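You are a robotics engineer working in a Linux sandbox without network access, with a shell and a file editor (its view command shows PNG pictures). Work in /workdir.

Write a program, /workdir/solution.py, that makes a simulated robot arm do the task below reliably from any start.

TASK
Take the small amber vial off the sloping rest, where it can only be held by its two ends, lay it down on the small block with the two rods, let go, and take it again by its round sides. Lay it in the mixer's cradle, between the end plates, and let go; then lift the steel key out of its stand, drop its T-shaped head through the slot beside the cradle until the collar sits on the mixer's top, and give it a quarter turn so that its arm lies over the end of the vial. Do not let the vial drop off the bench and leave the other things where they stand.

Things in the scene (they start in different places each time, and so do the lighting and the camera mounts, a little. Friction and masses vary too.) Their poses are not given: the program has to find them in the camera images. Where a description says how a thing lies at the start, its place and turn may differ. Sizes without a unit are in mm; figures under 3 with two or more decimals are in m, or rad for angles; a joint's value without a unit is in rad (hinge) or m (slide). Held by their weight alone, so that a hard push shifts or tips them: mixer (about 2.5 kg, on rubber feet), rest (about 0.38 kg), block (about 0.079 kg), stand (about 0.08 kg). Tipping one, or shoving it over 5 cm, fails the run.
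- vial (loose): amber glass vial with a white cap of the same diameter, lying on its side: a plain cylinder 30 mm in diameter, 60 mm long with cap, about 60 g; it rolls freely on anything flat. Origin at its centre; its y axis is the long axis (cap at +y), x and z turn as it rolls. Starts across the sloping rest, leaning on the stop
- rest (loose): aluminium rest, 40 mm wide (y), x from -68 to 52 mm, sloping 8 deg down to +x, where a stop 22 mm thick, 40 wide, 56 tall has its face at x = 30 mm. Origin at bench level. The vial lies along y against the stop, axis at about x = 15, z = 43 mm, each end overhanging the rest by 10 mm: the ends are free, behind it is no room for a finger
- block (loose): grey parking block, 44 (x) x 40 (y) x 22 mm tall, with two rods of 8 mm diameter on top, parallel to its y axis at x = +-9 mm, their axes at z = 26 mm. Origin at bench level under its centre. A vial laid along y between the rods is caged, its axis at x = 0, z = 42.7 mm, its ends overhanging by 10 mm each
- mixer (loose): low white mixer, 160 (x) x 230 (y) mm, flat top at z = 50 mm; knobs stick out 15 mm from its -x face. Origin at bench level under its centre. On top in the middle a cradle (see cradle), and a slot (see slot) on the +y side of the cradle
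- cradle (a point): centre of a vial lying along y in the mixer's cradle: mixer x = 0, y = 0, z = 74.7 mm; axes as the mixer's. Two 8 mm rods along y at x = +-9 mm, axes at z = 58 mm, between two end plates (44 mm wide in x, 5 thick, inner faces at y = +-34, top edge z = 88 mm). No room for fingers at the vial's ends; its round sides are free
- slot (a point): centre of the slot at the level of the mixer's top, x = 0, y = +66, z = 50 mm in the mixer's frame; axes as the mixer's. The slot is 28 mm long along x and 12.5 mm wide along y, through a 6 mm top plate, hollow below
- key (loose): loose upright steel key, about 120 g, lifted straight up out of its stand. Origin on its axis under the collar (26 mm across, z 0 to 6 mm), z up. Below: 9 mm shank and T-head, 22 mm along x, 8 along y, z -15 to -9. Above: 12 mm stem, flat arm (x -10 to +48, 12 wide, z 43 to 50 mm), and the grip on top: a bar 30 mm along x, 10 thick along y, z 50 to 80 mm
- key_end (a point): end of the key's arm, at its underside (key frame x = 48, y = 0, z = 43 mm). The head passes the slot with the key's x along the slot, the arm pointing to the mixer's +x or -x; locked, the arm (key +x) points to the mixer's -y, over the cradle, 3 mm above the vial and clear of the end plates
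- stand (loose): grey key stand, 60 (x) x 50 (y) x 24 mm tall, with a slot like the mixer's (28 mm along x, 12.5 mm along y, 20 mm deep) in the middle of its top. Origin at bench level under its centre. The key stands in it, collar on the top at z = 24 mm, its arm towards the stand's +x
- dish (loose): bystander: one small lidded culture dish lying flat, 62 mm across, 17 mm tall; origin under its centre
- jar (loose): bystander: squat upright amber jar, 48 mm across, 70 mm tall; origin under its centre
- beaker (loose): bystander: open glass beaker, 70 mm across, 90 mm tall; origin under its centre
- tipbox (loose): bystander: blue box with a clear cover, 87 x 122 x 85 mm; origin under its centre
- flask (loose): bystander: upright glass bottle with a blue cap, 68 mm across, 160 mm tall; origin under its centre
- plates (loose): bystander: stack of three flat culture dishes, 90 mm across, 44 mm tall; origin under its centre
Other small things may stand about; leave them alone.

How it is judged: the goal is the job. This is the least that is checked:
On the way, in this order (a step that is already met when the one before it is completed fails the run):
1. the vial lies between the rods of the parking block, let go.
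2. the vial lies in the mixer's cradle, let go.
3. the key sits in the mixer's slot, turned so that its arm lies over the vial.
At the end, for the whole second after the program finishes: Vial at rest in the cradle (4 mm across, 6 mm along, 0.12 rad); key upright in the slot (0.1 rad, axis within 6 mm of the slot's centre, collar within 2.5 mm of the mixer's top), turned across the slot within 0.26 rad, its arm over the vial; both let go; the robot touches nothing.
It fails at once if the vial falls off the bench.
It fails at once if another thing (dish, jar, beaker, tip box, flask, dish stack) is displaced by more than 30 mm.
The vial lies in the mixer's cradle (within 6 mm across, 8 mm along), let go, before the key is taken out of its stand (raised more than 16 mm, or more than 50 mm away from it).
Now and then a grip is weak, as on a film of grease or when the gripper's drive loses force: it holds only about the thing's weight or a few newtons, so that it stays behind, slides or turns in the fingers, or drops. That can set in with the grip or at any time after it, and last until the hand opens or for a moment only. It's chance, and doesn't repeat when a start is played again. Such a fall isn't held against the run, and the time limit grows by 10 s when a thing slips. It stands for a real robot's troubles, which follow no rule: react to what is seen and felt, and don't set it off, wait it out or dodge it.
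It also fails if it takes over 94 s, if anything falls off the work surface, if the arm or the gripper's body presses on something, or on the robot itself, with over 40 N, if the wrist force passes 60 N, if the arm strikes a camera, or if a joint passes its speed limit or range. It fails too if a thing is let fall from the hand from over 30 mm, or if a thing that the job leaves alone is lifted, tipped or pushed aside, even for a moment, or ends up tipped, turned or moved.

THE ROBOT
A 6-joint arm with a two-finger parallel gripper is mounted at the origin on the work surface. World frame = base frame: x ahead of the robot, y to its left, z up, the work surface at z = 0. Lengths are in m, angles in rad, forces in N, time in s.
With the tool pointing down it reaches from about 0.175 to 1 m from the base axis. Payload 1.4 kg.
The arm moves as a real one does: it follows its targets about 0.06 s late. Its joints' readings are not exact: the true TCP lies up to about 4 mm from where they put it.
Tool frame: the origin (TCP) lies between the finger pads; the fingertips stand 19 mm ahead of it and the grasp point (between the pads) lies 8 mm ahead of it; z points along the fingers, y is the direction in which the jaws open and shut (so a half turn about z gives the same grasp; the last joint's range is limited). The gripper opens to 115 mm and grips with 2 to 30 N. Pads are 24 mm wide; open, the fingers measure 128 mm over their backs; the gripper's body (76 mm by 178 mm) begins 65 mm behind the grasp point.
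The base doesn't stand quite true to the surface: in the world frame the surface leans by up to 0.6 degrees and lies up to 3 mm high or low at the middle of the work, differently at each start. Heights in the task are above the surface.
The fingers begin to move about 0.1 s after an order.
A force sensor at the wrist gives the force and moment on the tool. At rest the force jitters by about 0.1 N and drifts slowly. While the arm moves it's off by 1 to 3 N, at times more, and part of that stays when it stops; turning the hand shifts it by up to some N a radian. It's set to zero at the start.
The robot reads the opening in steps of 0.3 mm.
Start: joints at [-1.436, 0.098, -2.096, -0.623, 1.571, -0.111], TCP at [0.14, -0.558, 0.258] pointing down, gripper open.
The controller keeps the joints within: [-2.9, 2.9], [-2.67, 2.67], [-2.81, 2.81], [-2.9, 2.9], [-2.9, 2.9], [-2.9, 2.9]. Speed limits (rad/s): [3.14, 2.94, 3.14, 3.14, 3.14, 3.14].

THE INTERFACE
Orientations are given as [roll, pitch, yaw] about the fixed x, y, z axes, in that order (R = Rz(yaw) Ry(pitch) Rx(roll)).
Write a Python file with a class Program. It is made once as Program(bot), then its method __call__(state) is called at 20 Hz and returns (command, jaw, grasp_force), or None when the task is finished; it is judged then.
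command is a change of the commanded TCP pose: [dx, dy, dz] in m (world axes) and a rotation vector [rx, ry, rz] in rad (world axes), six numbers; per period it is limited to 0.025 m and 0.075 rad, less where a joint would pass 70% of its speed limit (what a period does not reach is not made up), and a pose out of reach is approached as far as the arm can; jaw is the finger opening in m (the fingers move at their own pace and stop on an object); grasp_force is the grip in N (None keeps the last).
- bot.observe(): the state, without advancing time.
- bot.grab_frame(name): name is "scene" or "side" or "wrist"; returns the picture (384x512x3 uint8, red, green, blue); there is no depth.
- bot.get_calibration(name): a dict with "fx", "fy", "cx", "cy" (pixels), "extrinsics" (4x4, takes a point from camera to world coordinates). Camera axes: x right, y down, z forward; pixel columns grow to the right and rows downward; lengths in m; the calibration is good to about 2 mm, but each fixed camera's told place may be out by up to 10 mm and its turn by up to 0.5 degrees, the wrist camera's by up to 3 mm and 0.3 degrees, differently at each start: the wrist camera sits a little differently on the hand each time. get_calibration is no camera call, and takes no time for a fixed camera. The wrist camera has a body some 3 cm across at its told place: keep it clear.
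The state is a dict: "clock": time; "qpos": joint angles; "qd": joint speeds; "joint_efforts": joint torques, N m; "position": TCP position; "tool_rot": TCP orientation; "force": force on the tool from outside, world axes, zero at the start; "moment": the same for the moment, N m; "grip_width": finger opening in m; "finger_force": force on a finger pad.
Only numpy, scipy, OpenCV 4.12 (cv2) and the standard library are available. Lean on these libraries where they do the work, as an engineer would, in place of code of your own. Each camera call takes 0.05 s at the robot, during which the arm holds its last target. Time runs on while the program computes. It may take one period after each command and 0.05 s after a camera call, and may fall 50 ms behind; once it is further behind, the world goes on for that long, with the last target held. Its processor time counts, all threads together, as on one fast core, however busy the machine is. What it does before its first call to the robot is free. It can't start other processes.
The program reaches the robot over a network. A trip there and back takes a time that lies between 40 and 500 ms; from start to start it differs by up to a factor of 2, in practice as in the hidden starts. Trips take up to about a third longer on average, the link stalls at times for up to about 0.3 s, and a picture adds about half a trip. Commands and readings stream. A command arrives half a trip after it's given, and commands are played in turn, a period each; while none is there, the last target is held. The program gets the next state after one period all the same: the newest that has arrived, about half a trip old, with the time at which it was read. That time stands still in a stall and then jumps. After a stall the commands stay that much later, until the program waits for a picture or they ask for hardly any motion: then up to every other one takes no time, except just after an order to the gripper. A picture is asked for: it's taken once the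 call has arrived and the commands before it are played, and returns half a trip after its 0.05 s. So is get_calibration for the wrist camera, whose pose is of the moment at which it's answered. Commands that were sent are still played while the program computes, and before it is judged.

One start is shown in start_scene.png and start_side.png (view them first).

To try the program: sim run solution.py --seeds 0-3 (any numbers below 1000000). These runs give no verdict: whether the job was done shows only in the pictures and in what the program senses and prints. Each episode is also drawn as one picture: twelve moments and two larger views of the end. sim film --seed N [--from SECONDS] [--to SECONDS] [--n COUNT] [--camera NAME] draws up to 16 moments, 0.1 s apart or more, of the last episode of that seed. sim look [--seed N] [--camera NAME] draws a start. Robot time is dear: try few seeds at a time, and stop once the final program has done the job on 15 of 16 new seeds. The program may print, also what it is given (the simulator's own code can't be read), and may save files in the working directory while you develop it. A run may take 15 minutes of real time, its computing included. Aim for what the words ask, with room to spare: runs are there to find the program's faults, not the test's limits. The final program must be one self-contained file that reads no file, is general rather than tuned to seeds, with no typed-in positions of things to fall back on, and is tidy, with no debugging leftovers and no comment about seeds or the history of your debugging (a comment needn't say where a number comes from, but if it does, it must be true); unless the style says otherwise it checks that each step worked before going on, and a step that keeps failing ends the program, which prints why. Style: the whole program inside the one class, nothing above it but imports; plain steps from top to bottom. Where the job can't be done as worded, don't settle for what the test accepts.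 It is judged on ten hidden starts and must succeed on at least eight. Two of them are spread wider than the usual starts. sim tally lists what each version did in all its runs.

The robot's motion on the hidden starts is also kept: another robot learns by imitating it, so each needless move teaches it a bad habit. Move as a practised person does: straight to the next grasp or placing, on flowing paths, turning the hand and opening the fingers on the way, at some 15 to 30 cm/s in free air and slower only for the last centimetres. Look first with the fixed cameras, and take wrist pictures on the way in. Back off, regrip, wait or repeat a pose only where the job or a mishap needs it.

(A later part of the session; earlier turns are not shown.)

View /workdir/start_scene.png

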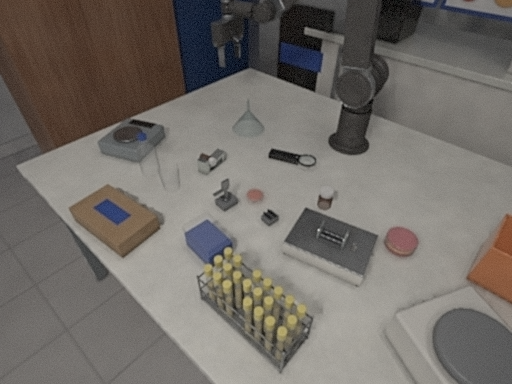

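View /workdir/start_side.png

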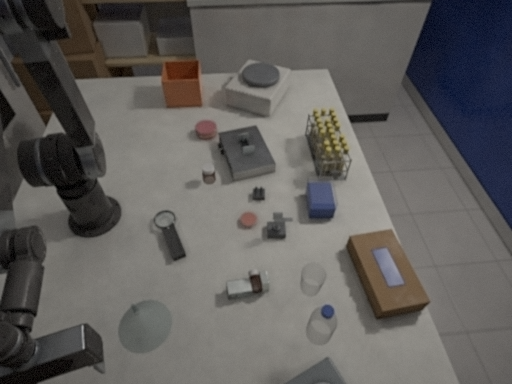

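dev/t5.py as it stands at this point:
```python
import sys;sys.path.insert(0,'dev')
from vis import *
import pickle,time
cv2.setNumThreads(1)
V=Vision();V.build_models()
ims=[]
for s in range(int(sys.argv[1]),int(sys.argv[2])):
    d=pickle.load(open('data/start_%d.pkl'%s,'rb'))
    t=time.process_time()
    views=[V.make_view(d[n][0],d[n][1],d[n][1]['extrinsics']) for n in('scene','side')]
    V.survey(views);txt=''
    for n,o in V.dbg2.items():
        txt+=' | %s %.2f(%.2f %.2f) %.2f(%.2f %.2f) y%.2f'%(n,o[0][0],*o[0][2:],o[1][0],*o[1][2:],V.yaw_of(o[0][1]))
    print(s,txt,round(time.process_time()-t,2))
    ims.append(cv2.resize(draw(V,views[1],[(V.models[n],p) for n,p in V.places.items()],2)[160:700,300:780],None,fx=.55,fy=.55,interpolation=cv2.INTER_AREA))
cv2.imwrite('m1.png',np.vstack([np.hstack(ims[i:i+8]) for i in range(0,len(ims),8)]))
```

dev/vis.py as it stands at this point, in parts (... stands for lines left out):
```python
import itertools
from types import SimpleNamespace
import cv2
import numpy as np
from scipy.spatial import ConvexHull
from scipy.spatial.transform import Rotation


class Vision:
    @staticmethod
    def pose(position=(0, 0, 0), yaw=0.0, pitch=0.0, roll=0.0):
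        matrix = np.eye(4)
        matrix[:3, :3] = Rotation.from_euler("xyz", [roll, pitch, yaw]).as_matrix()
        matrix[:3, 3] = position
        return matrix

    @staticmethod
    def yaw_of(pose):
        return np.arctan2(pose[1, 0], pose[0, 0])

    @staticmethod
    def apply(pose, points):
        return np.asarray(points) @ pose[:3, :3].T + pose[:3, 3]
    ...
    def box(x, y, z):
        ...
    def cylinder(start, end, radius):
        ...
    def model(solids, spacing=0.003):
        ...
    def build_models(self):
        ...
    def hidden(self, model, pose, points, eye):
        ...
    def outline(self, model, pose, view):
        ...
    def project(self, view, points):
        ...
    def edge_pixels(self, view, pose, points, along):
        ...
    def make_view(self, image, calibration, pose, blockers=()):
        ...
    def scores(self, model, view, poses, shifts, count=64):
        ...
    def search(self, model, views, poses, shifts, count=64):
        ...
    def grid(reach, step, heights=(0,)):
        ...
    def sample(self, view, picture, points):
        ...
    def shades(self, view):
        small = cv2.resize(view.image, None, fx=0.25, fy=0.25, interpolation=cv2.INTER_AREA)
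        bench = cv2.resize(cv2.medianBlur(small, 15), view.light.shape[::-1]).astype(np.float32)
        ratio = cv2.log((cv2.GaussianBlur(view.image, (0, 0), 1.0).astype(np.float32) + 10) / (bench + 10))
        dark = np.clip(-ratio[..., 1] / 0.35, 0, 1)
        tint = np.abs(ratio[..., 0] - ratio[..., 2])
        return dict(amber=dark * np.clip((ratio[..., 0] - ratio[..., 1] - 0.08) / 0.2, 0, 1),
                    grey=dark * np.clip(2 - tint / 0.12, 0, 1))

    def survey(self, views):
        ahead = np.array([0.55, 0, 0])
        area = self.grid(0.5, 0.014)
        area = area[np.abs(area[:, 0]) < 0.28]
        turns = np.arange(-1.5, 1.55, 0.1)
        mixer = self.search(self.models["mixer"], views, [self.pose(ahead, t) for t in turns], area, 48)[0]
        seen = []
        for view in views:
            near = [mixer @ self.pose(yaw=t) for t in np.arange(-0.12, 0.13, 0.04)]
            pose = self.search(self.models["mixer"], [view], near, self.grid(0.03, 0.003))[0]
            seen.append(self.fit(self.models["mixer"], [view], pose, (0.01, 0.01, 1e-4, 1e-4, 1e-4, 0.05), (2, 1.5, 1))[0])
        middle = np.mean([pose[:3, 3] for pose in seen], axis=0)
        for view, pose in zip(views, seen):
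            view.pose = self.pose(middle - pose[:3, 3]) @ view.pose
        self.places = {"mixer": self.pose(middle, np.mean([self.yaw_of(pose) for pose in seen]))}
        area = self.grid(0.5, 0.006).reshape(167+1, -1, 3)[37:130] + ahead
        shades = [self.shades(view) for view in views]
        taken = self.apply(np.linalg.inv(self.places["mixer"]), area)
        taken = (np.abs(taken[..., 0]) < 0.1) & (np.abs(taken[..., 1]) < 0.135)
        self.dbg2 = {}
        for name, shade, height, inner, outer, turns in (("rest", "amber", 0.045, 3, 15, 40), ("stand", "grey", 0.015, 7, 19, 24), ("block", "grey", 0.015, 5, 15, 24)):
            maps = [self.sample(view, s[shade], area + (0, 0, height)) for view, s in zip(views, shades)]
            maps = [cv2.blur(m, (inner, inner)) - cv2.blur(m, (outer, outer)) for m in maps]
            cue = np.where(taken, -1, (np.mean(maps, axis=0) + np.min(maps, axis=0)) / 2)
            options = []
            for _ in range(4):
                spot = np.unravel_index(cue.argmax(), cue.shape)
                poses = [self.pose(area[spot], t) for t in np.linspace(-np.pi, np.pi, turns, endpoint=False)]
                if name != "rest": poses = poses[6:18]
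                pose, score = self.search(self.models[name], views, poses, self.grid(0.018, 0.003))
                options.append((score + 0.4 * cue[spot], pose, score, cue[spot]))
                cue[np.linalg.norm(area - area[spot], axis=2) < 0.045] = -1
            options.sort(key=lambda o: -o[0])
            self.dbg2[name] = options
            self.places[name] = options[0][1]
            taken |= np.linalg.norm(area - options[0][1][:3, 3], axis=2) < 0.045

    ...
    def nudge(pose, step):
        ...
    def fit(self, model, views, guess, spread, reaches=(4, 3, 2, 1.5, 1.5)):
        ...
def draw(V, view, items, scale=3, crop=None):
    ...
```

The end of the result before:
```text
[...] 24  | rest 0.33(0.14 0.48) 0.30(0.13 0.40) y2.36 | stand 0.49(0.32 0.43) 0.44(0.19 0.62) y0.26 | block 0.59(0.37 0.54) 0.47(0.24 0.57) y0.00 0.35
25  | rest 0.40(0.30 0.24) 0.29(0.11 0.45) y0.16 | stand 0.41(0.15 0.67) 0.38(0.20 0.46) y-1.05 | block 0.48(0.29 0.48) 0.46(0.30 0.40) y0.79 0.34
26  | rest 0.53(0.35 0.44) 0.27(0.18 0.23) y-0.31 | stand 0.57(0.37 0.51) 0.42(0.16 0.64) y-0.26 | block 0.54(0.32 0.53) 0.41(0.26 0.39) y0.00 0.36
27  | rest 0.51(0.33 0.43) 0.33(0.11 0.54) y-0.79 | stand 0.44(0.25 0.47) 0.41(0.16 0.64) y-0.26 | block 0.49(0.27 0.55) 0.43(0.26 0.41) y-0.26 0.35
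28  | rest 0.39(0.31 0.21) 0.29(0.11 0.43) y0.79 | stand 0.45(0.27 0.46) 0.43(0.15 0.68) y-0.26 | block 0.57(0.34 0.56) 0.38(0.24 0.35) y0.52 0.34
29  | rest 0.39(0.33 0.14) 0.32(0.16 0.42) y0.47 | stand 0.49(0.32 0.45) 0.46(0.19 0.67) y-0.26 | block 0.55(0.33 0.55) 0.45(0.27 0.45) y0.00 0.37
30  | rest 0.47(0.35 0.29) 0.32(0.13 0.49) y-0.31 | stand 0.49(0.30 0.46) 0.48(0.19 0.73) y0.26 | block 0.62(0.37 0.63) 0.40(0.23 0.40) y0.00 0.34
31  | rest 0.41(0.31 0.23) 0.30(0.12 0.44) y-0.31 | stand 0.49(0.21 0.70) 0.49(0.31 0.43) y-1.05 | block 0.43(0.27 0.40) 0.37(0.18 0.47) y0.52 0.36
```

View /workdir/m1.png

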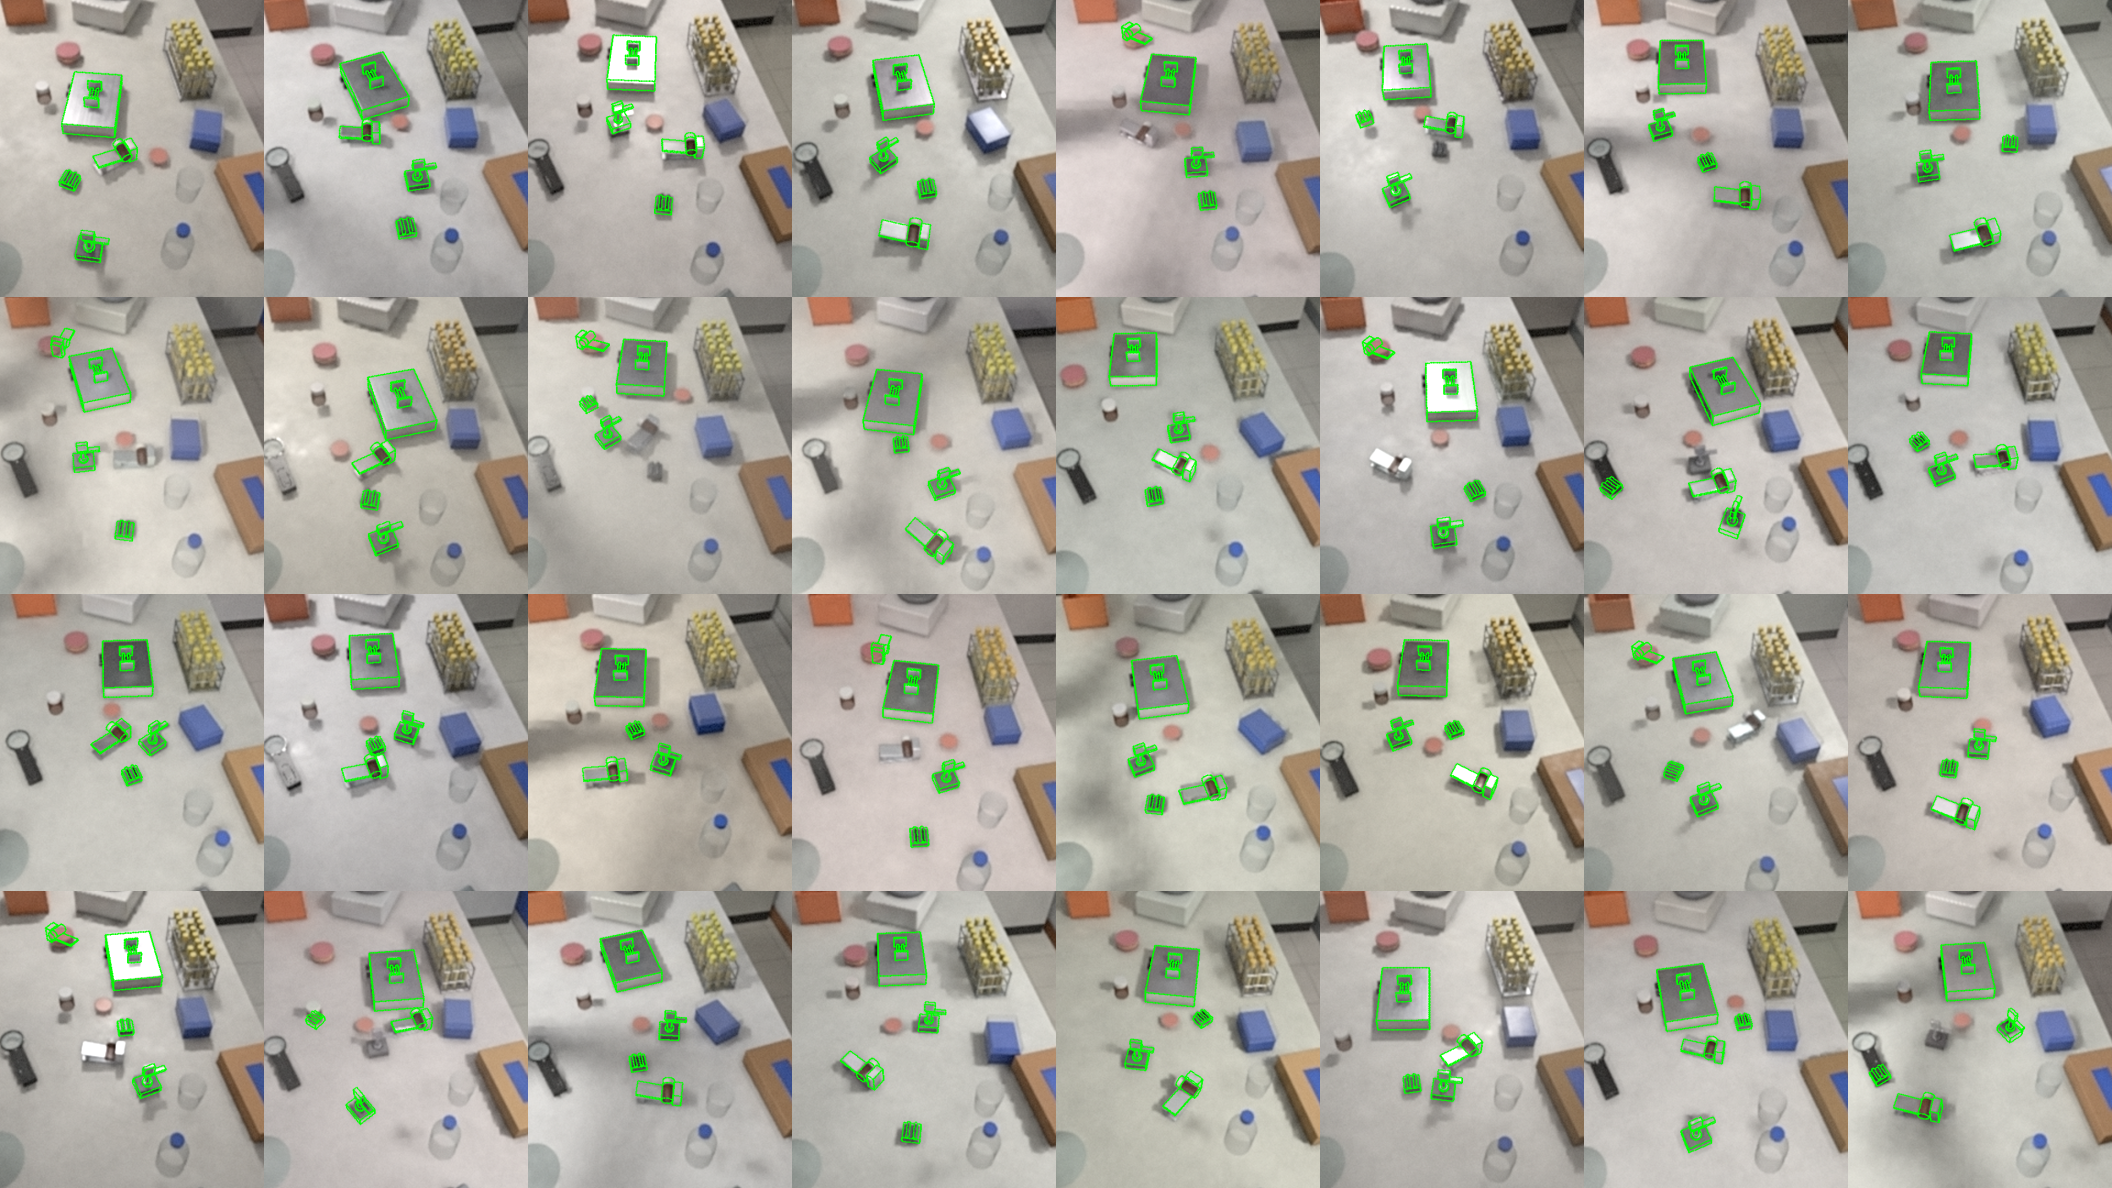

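```bash
cd /workdir; cat > dev/t6.py <<'E'
import sys;sys.path.insert(0,'dev')
from vis import *
import pickle,time
V=Vision();V.build_models()
rows=[]
for s in [4,10,25,5]:
    d=pickle.load(open('data/start_%d.pkl'%s,'rb'))
    r=[]
    for n,sl in(('scene',np.s_[120:280,170:430]),('side',np.s_[105:265,170:350])):
        v=V.make_view(d[n][0],d[n][1],d[n][1]['extrinsics']);sh=V.shades(v)
        r+=[v.image[sl][...,::-1],(np.dstack([sh['grey'],sh['grey'],sh['amber']])[sl]*255).astype(np.uint8)]
    rows.append(np.hstack(r))
cv2.imwrite('m1.png',cv2.resize(np.vstack(rows),None,fx=2.3,fy=2.3,interpolation=cv2.INTER_CUBIC))
E
python3 dev/t6.py
```

View /workdir/m1.png

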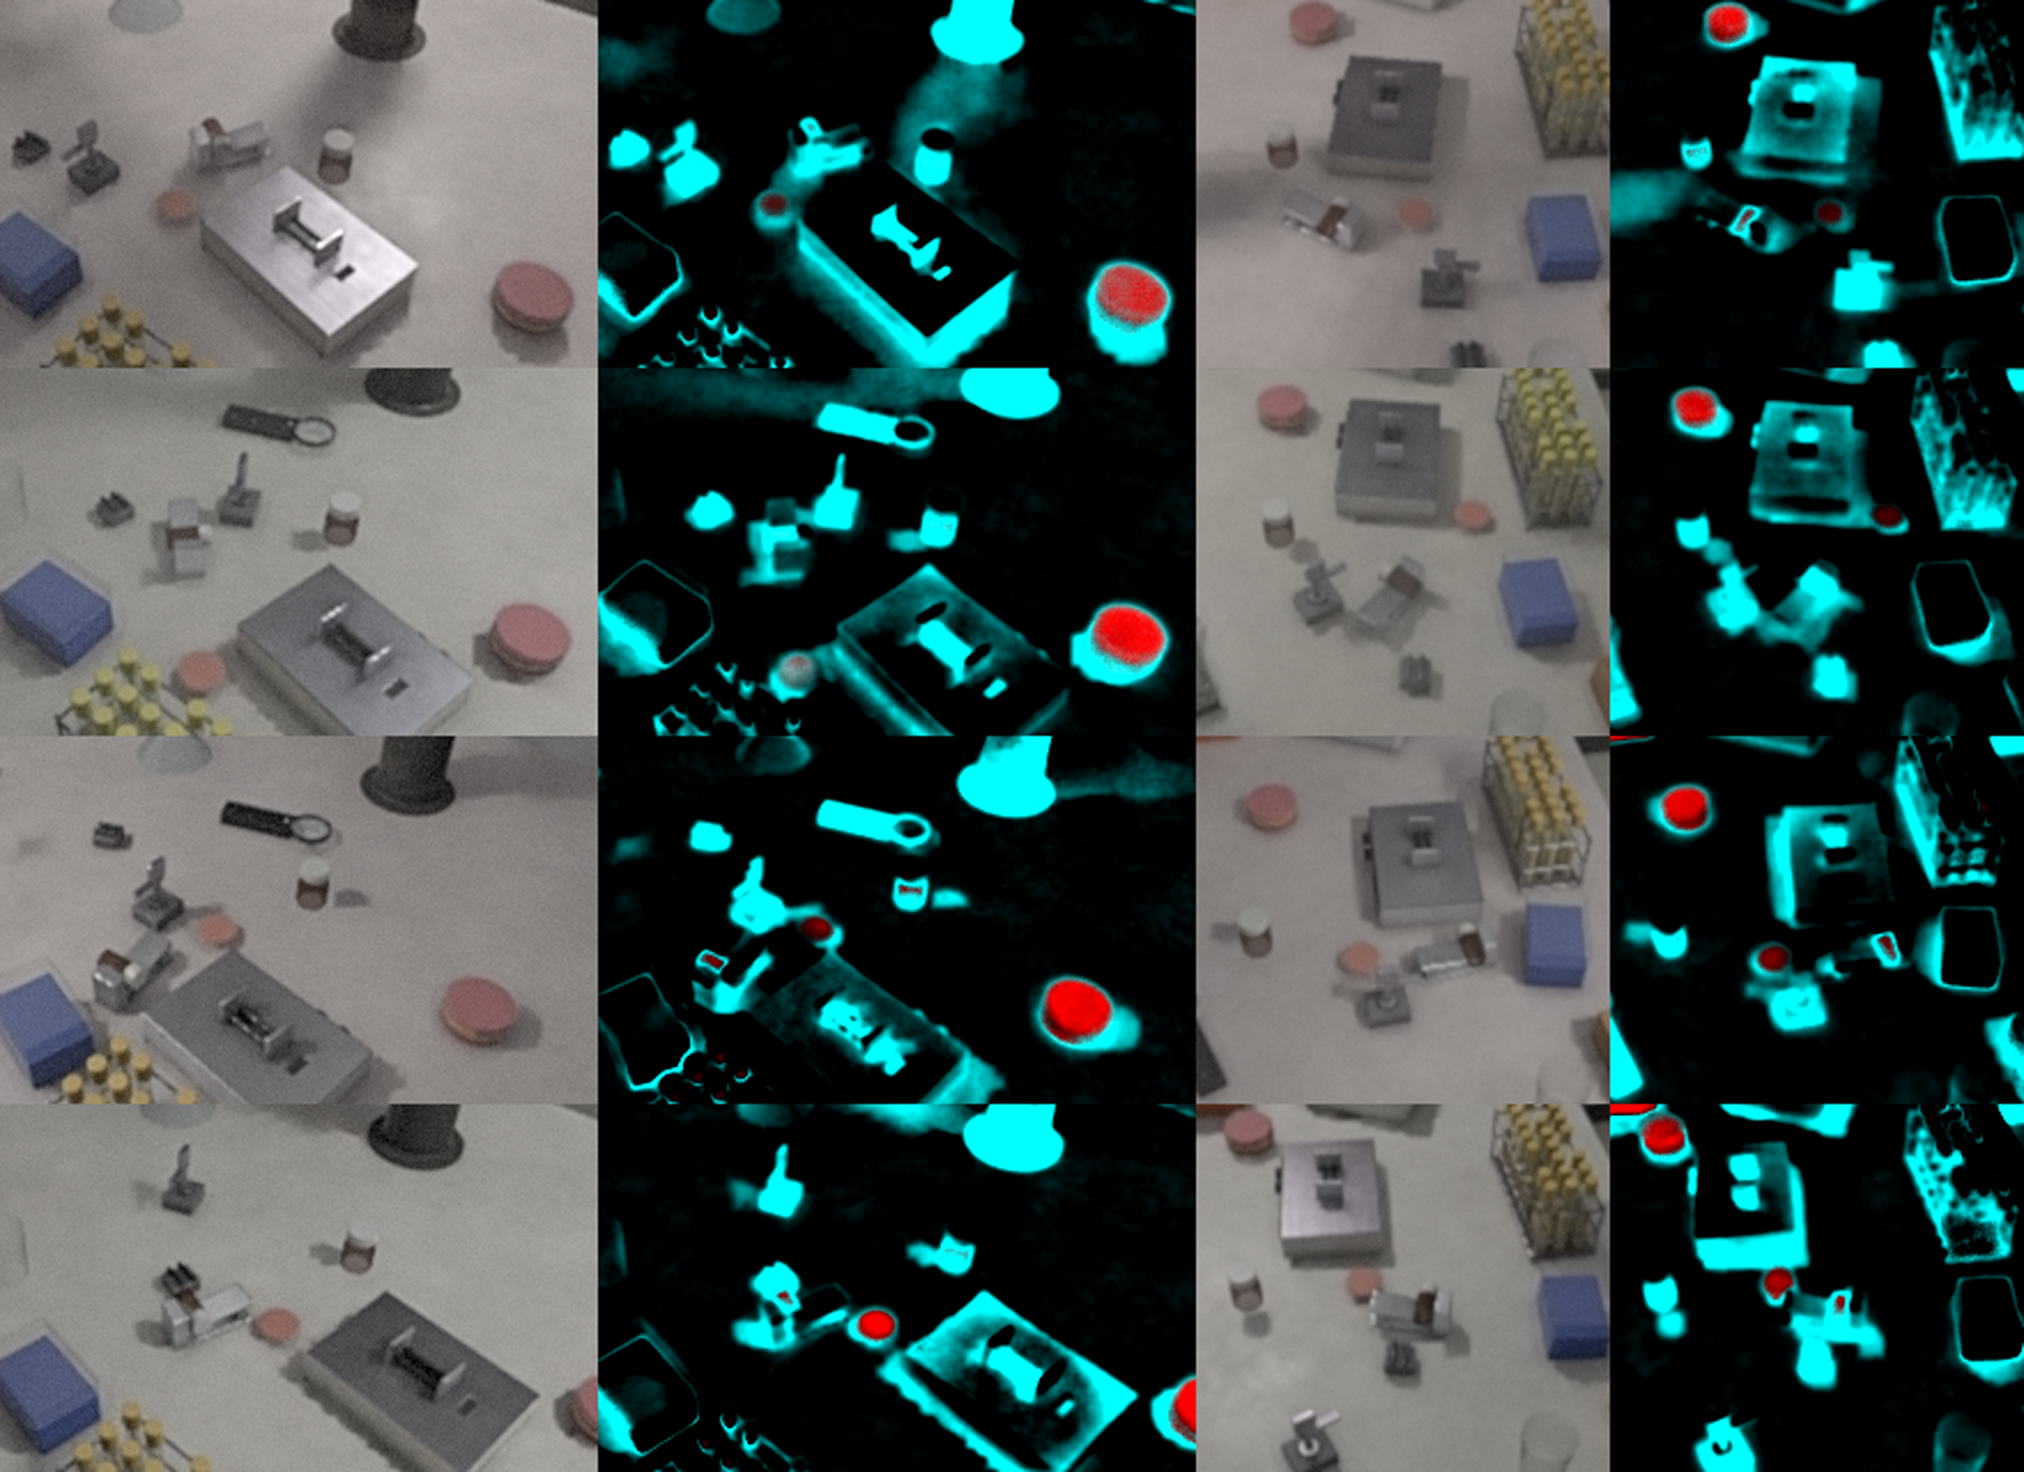

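```bash
cd /workdir; python3 - <<'E'
s=open('dev/vis.py').read()
a=s.index('        dark = np.clip(-ratio');b=s.index('    def survey')
s=s[:a]+'''        dark = np.clip((-ratio[..., 1] - 0.15) / 0.45, 0, 1)
        red = cv2.GaussianBlur(ratio[..., 0] - ratio[..., 1], (0, 0), 0.8)
        blue = np.abs(ratio[..., 2] - ratio[..., 1])
        return dict(amber=dark * np.clip((red - 0.03) / 0.1, 0, 1),
                    grey=dark * np.clip((0.09 - red) / 0.06, 0, 1) * np.clip(2 - blue / 0.12, 0, 1))

'''+s[b:]
a=s.index('        for name, shade, height');b=s.index('    @staticmethod\n    def nudge')
s=s[:a]+'''        for name, shade, height, inner, outer, turns in (("rest", "amber", 0.047, 4, 11, np.arange(-3.1, 3.1, 0.2)), ("stand", "grey", 0.015, 7, 19, np.arange(-1.5, 1.6, 0.25)), ("block", "grey", 0.015, 5, 15, np.arange(-1.5, 1.6, 0.25))):
            maps = [self.sample(view, s[shade], area + (0, 0, height)) for view, s in zip(views, shades)]
            maps = [cv2.blur(m, (inner, inner)) - cv2.blur(m, (outer, outer)) for m in maps]
            cue = np.where(taken, -1, (np.mean(maps, axis=0) + np.min(maps, axis=0)) / 2)
            options = []
            for _ in range(5):
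                spot = np.unravel_index(cue.argmax(), cue.shape)
                pose, score = self.search(self.models[name], views, [self.pose(area[spot], t) for t in turns], self.grid(0.018, 0.003))
                near = [pose @ self.pose(yaw=t) for t in (-0.1, 0, 0.1)]
                sc = [self.search(self.models[name], [view], near, self.grid(0.0045, 0.0015), 128)[1] for view in views]
                score = np.mean(sc)
                options.append((score + 0.2 * cue[spot], pose, score, cue[spot]))
                cue[np.linalg.norm(area - area[spot], axis=2) < 0.045] = -1
            options.sort(key=lambda o: -o[0])
            self.dbg2[name] = options
            self.places[name] = options[0][1]
            taken |= np.linalg.norm(area - options[0][1][:3, 3], axis=2) < 0.045

'''+s[b:]
open('dev/vis.py','w').write(s)
E
OMP_NUM_THREADS=1 python3 dev/t5.py 0 32
```

View /workdir/m1.png

```text
0  | rest 0.39(0.30 0.41) 0.24(0.21 0.14) y0.30 | stand 0.42(0.32 0.47) 0.31(0.18 0.68) y-0.25 | block 0.45(0.32 0.64) 0.32(0.27 0.21) y-0.50 0.44
1  | rest 0.54(0.41 0.63) 0.24(0.21 0.14) y-0.10 | stand 0.47(0.35 0.59) 0.30(0.16 0.70) y0.00 | block 0.47(0.34 0.67) 0.41(0.32 0.42) y0.00 0.43
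2  | rest 0.50(0.36 0.71) 0.24(0.22 0.12) y-0.10 | stand 0.38(0.33 0.27) 0.28(0.17 0.55) y0.25 | block 0.40(0.27 0.61) 0.37(0.31 0.32) y-0.25 0.41
3  | rest 0.60(0.48 0.60) 0.27(0.23 0.22) y-0.30 | stand 0.51(0.40 0.56) 0.34(0.20 0.70) y0.50 | block 0.55(0.41 0.66) 0.42(0.33 0.42) y0.00 0.4
4  | rest 0.33(0.27 0.30) 0.18(0.16 0.08) y-0.50 | stand 0.47(0.36 0.58) 0.32(0.18 0.74) y0.00 | block 0.52(0.39 0.65) 0.33(0.26 0.31) y0.00 0.4
5  | rest 0.41(0.30 0.56) 0.19(0.18 0.09) y-0.30 | stand 0.49(0.40 0.41) 0.29(0.24 0.27) y0.50 | block 0.48(0.36 0.60) 0.33(0.29 0.21) y0.00 0.41
6  | rest 0.52(0.39 0.65) 0.19(0.16 0.14) y-0.10 | stand 0.46(0.35 0.51) 0.34(0.19 0.73) y0.25 | block 0.54(0.41 0.67) 0.40(0.32 0.36) y0.50 0.41
7  | rest 0.51(0.41 0.48) 0.27(0.25 0.11) y0.10 | stand 0.44(0.33 0.56) 0.34(0.21 0.64) y0.25 | block 0.47(0.36 0.58) 0.21(0.16 0.22) y-0.25 0.44
8  | rest 0.40(0.35 0.23) 0.24(0.20 0.18) y-0.10 | stand 0.39(0.32 0.35) 0.34(0.20 0.68) y0.00 | block 0.54(0.42 0.62) 0.41(0.33 0.38) y-0.25 0.45
9  | rest 0.46(0.33 0.64) 0.22(0.19 0.13) y0.50 | stand 0.42(0.33 0.45) 0.29(0.16 0.67) y0.25 | block 0.47(0.34 0.64) 0.35(0.29 0.32) y-0.25 0.49
10  | rest 0.40(0.35 0.26) 0.21(0.19 0.09) y0.90 | stand 0.47(0.40 0.38) 0.25(0.19 0.33) y0.50 | block 0.39(0.30 0.49) 0.36(0.32 0.21) y-0.25 0.45
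11  | rest 0.42(0.33 0.46) 0.27(0.24 0.14) y-0.70 | stand 0.44(0.34 0.49) 0.33(0.18 0.72) y0.50 | block 0.51(0.37 0.68) 0.36(0.29 0.35) y0.00 0.45
12  | rest 0.36(0.32 0.21) 0.25(0.22 0.15) y-0.50 | stand 0.39(0.31 0.42) 0.33(0.22 0.52) y0.00 | block 0.48(0.38 0.53) 0.39(0.30 0.42) y0.00 0.42
13  | rest 0.41(0.39 0.14) 0.23(0.19 0.22) y-0.70 | stand 0.45(0.34 0.52) 0.36(0.21 0.75) y0.00 | block 0.58(0.44 0.66) 0.28(0.24 0.22) y0.25 0.45
14  | rest 0.45(0.37 0.39) 0.19(0.17 0.10) y0.30 | stand 0.38(0.28 0.49) 0.29(0.15 0.68) y0.00 | block 0.55(0.42 0.66) 0.43(0.34 0.43) y-0.50 0.46
15  | rest 0.43(0.32 0.56) 0.18(0.16 0.14) y0.10 | stand 0.39(0.27 0.56) 0.29(0.20 0.45) y0.25 | block 0.53(0.40 0.67) 0.41(0.33 0.39) y0.50 0.44
16  | rest 0.48(0.38 0.51) 0.26(0.23 0.15) y0.70 | stand 0.46(0.37 0.41) 0.28(0.20 0.43) y0.50 | block 0.53(0.39 0.67) 0.41(0.32 0.41) y0.25 0.45
17  | rest 0.43(0.33 0.52) 0.21(0.19 0.13) y0.10 | stand 0.47(0.36 0.55) 0.29(0.15 0.70) y-0.50 | block 0.51(0.37 0.68) 0.33(0.29 0.24) y0.25 0.43
18  | rest 0.44(0.36 0.41) 0.24(0.20 0.21) y0.10 | stand 0.47(0.36 0.52) 0.34(0.19 0.72) y-0.50 | block 0.51(0.37 0.66) 0.30(0.25 0.26) y0.25 0.43
19  | rest 0.44(0.37 0.36) 0.25(0.19 0.27) y0.10 | stand 0.48(0.39 0.48) 0.34(0.20 0.73) y0.25 | block 0.58(0.45 0.65) 0.40(0.31 0.42) y0.00 0.46
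20  | rest 0.42(0.33 0.44) 0.26(0.23 0.15) y0.10 | stand 0.47(0.37 0.52) 0.34(0.20 0.74) y0.50 | block 0.51(0.38 0.65) 0.26(0.21 0.27) y-0.25 0.44
21  | rest 0.55(0.47 0.38) 0.26(0.23 0.15) y-0.50 | stand 0.49(0.37 0.61) 0.33(0.22 0.59) y0.25 | block 0.53(0.40 0.68) 0.40(0.31 0.47) y0.25 0.44
22  | rest 0.46(0.39 0.31) 0.25(0.23 0.07) y0.50 | stand 0.39(0.28 0.52) 0.32(0.20 0.60) y0.25 | block 0.48(0.35 0.68) 0.42(0.32 0.49) y1.00 0.46
23  | rest 0.53(0.43 0.53) 0.29(0.26 0.14) y-0.50 | stand 0.39(0.30 0.47) 0.31(0.19 0.60) y0.00 | block 0.54(0.40 0.68) 0.42(0.32 0.49) y-0.25 0.51
24  | rest 0.50(0.43 0.35) 0.24(0.21 0.15) y-0.30 | stand 0.45(0.36 0.45) 0.32(0.21 0.54) y0.25 | block 0.52(0.40 0.57) 0.42(0.34 0.40) y0.00 0.49
25  | rest 0.46(0.34 0.56) 0.18(0.15 0.14) y0.10 | stand 0.40(0.31 0.40) 0.31(0.17 0.66) y0.00 | block 0.49(0.37 0.62) 0.42(0.33 0.44) y0.50 0.42
26  | rest 0.53(0.40 0.62) 0.29(0.26 0.13) y-0.30 | stand 0.50(0.38 0.60) 0.35(0.20 0.75) y-0.25 | block 0.50(0.37 0.65) 0.40(0.32 0.38) y0.00 0.42
27  | rest 0.49(0.36 0.61) 0.23(0.21 0.13) y-0.90 | stand 0.42(0.32 0.52) 0.30(0.18 0.60) y-0.25 | block 0.46(0.33 0.65) 0.35(0.28 0.36) y-0.25 0.43
28  | rest 0.44(0.36 0.43) 0.22(0.19 0.13) y0.90 | stand 0.44(0.34 0.51) 0.29(0.15 0.67) y-0.25 | block 0.52(0.38 0.68) 0.23(0.18 0.25) y0.50 0.42
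29  | rest 0.48(0.38 0.48) 0.23(0.19 0.17) y0.50 | stand 0.44(0.34 0.49) 0.36(0.22 0.71) y-0.25 | block 0.53(0.40 0.67) 0.34(0.26 0.42) y0.25 0.44
30  | rest 0.51(0.40 0.56) 0.28(0.25 0.14) y-0.50 | stand 0.45(0.35 0.48) 0.34(0.19 0.71) y0.25 | block 0.55(0.42 0.66) 0.40(0.31 0.45) y0.00 0.42
31  | rest 0.39(0.32 0.34) 0.19(0.17 0.14) y-0.30 | stand 0.45(0.36 0.47) 0.37(0.23 0.71) y-0.50 | block 0.61(0.48 0.67) 0.39(0.32 0.35) y0.50 0.42
```

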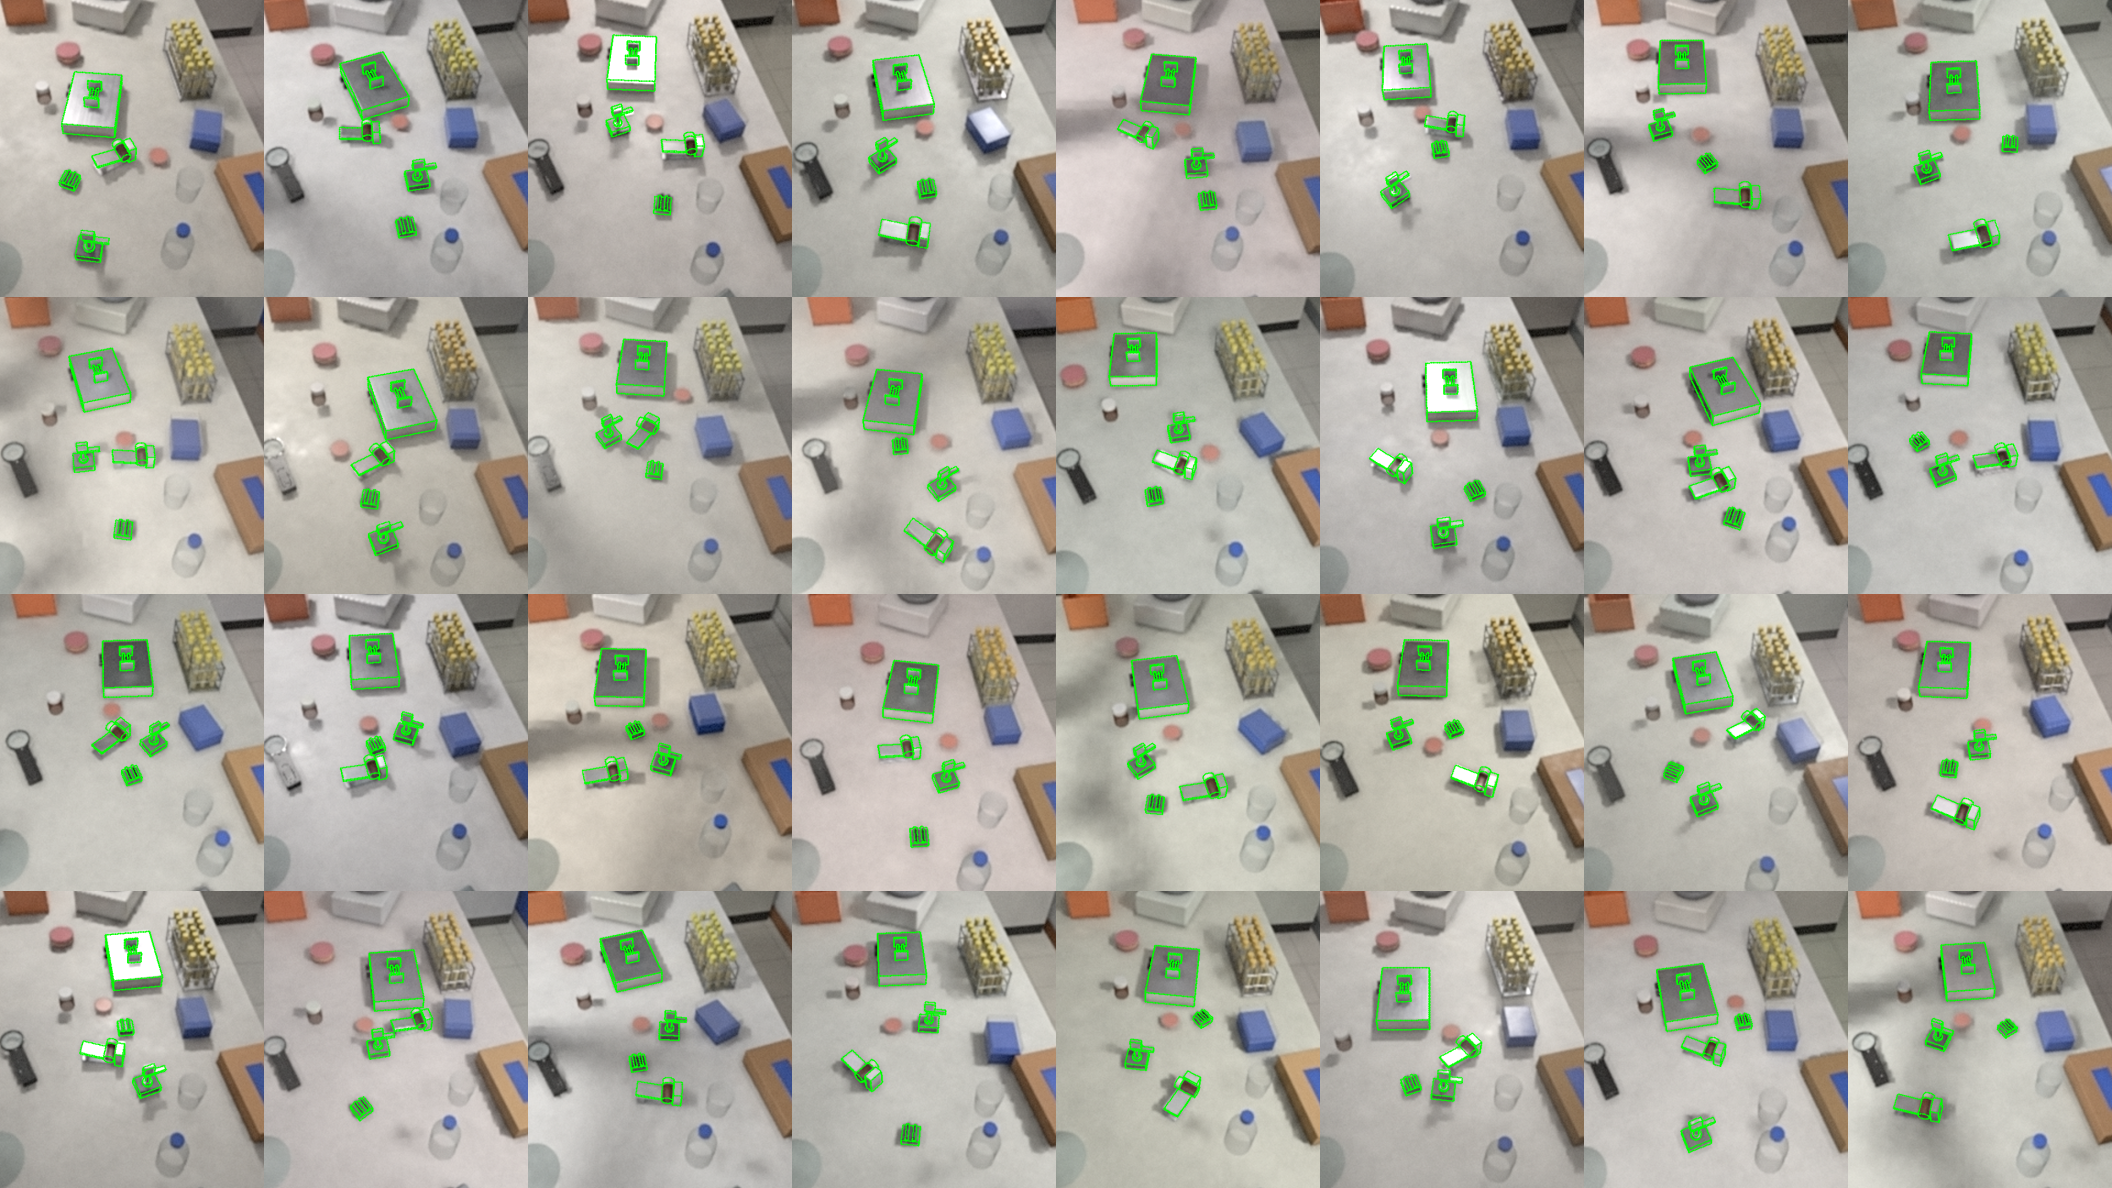

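```bash
cd /workdir; cat > dev/t7.py <<'E'
import sys;sys.path.insert(0,'dev')
from vis import *
import pickle,time
np.set_printoptions(suppress=True,linewidth=200,precision=3)
V=Vision();V.build_models()
for s in range(32):
    d=pickle.load(open('data/start_%d.pkl'%s,'rb'))
    views=[V.make_view(d[n][0],d[n][1],d[n][1]['extrinsics']) for n in('scene','side')]
    V.survey(views)
    area=V.grid(.6,.006).reshape(201,201,3)+(.55,0,.152)
    m=[]
    for v in views:
        c=cv2.GaussianBlur(v.image,(0,0),1).astype(np.float32)+10
        b=np.clip((np.log(c[...,2]/c[...,0])-.15)/.25,0,1)
        a=V.sample(v,b,area); m.append(cv2.blur(a,(5,5))-cv2.blur(a,(15,15)))
    m=np.min(m,0);i=np.unravel_index(m.argmax(),m.shape);f=area[i][:2]
    m2=m.copy();m2[np.linalg.norm(area-area[i],axis=2)<.05]=0
    P={k:p[:2,3] for k,p in V.places.items()};n=np.linalg.norm
    print(s,f,round(m.max(),2),round(m2.max(),2),'flask->',np.array([n(P[k]-f) for k in('rest','block','stand')]),'r-b r-s b-s',np.array([n(P['rest']-P['block']),n(P['rest']-P['stand']),n(P['stand']-P['block'])]),P['mixer'],round(V.yaw_of(V.places['mixer']),2))
vs,l=pickle.load(open('data/tour_13.pkl','rb'))
print([(round(st['clock'],2),round(st['grip_width']*1000,1)) for st,p in l if 6.1<st['clock']<7.3])
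E
python3 dev/t7.py
```

```text
0 [ 0.64  -0.414] 0.66 0.0 flask-> [0.317 0.344 0.21 ] r-b r-s b-s [0.164 0.286 0.204] [0.492 0.099] -0.24
1 [ 0.646 -0.414] 0.69 0.0 flask-> [0.421 0.122 0.227] r-b r-s b-s [0.311 0.208 0.145] [0.564 0.188] 0.19
2 [ 0.646 -0.45 ] 0.37 0.0 flask-> [0.343 0.185 0.485] r-b r-s b-s [0.203 0.234 0.301] [0.576 0.275] -0.2
3 [ 0.682 -0.42 ] 0.61 0.0 flask-> [0.19  0.239 0.388] r-b r-s b-s [0.138 0.239 0.153] [0.556 0.168] 0.04
4 [ 0.628 -0.426] 0.45 0.0 flask-> [0.437 0.165 0.275] r-b r-s b-s [0.282 0.189 0.109] [0.534 0.184] -0.21
5 [ 0.664 -0.432] 0.63 0.0 flask-> [0.444 0.382 0.357] r-b r-s b-s [0.091 0.284 0.196] [0.49  0.285] -0.11
6 [ 0.706 -0.444] 0.61 0.0 flask-> [0.206 0.358 0.539] r-b r-s b-s [0.156 0.343 0.189] [0.513 0.292] -0.06
7 [ 0.652 -0.438] 0.55 0.0 flask-> [0.153 0.358 0.392] r-b r-s b-s [0.311 0.252 0.264] [0.523 0.165] -0.13
8 [ 0.676 -0.438] 0.39 0.0 flask-> [0.321 0.175 0.4  ] r-b r-s b-s [0.222 0.169 0.238] [0.528 0.217] 0.15
9 [ 0.67  -0.444] 0.48 0.0 flask-> [0.353 0.265 0.169] r-b r-s b-s [0.126 0.238 0.119] [0.639 0.088] 0.14
10 [ 0.658 -0.432] 0.53 0.0 flask-> [0.43  0.292 0.465] r-b r-s b-s [0.141 0.12  0.185] [0.585 0.267] -0.18
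11 [ 0.646 -0.462] 0.57 0.0 flask-> [0.117 0.426 0.25 ] r-b r-s b-s [0.324 0.17  0.186] [0.495 0.115] -0.23
12 [ 0.61  -0.438] 0.39 0.0 flask-> [0.307 0.267 0.434] r-b r-s b-s [0.119 0.13  0.231] [0.484 0.345] -0.16
13 [ 0.634 -0.432] 0.63 0.0 flask-> [0.377 0.211 0.151] r-b r-s b-s [0.229 0.235 0.157] [0.623 0.159] -0.12
14 [ 0.694 -0.402] 0.63 0.0 flask-> [0.224 0.129 0.309] r-b r-s b-s [0.104 0.085 0.186] [0.657 0.136] 0.18
15 [ 0.616 -0.456] 0.6 0.0 flask-> [0.331 0.473 0.335] r-b r-s b-s [0.256 0.178 0.138] [0.557 0.328] -0.22
16 [ 0.718 -0.444] 0.46 0.0 flask-> [0.419 0.287 0.351] r-b r-s b-s [0.138 0.111 0.126] [0.602 0.215] -0.07
17 [ 0.664 -0.444] 0.66 0.0 flask-> [0.302 0.373 0.381] r-b r-s b-s [0.093 0.17  0.101] [0.576 0.263] -0.08
18 [ 0.658 -0.408] 0.6 0.0 flask-> [0.323 0.408 0.261] r-b r-s b-s [0.168 0.147 0.148] [0.524 0.205] -0.21
19 [ 0.64  -0.456] 0.49 0.0 flask-> [0.397 0.159 0.275] r-b r-s b-s [0.264 0.146 0.184] [0.56  0.167] -0.22
20 [ 0.664 -0.432] 0.41 0.0 flask-> [0.204 0.277 0.387] r-b r-s b-s [0.157 0.211 0.131] [0.516 0.172] 0.01
21 [ 0.658 -0.456] 0.41 0.0 flask-> [0.232 0.436 0.482] r-b r-s b-s [0.205 0.287 0.171] [0.551 0.25 ] -0.2
22 [ 0.616 -0.462] 0.54 0.0 flask-> [0.48  0.38  0.249] r-b r-s b-s [0.29  0.306 0.132] [0.576 0.222] 0.08
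23 [ 0.646 -0.426] 0.57 0.0 flask-> [0.208 0.334 0.341] r-b r-s b-s [0.152 0.216 0.11 ] [0.487 0.246] -0.19
24 [ 0.628 -0.45 ] 0.59 0.0 flask-> [0.331 0.412 0.212] r-b r-s b-s [0.112 0.134 0.2  ] [0.642 0.237] 0.0
25 [ 0.658 -0.408] 0.56 0.0 flask-> [0.38  0.231 0.334] r-b r-s b-s [0.328 0.153 0.198] [0.644 0.165] -0.08
26 [ 0.622 -0.414] 0.62 0.0 flask-> [0.167 0.297 0.373] r-b r-s b-s [0.131 0.217 0.147] [0.571 0.28 ] 0.11
27 [ 0.658 -0.414] 0.59 0.0 flask-> [0.354 0.172 0.418] r-b r-s b-s [0.205 0.262 0.365] [0.565 0.303] -0.08
28 [ 0.652 -0.39 ] 0.61 0.0 flask-> [0.185 0.4   0.357] r-b r-s b-s [0.265 0.174 0.252] [0.566 0.2  ] -0.23
29 [ 0.646 -0.45 ] 0.42 0.0 flask-> [0.331 0.309 0.241] r-b r-s b-s [0.191 0.139 0.091] [0.472 0.111] -0.13
30 [ 0.664 -0.408] 0.44 0.0 flask-> [0.324 0.42  0.175] r-b r-s b-s [0.159 0.249 0.394] [0.536 0.134] 0.05
31 [ 0.646 -0.462] 0.59 0.0 flask-> [0.295 0.419 0.442] r-b r-s b-s [0.365 0.233 0.22 ] [0.573 0.21 ] -0.01
[(6.22, 114.9), (6.28, 114.9), (6.33, 114.9), (6.38, 113.8), (6.42, 108.6), (6.47, 102.7), (6.53, 94.0), (6.58, 86.1), (6.62, 78.1), (6.67, 71.5), (6.72, 63.8), (6.77, 61.4), (6.78, 61.1), (6.78, 61.1), (6.78, 61.1), (6.97, 60.0), (7.03, 60.0), (7.08, 60.0), (7.12, 60.0), (7.17, 60.0), (7.22, 60.0), (7.27, 60.0)]
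```

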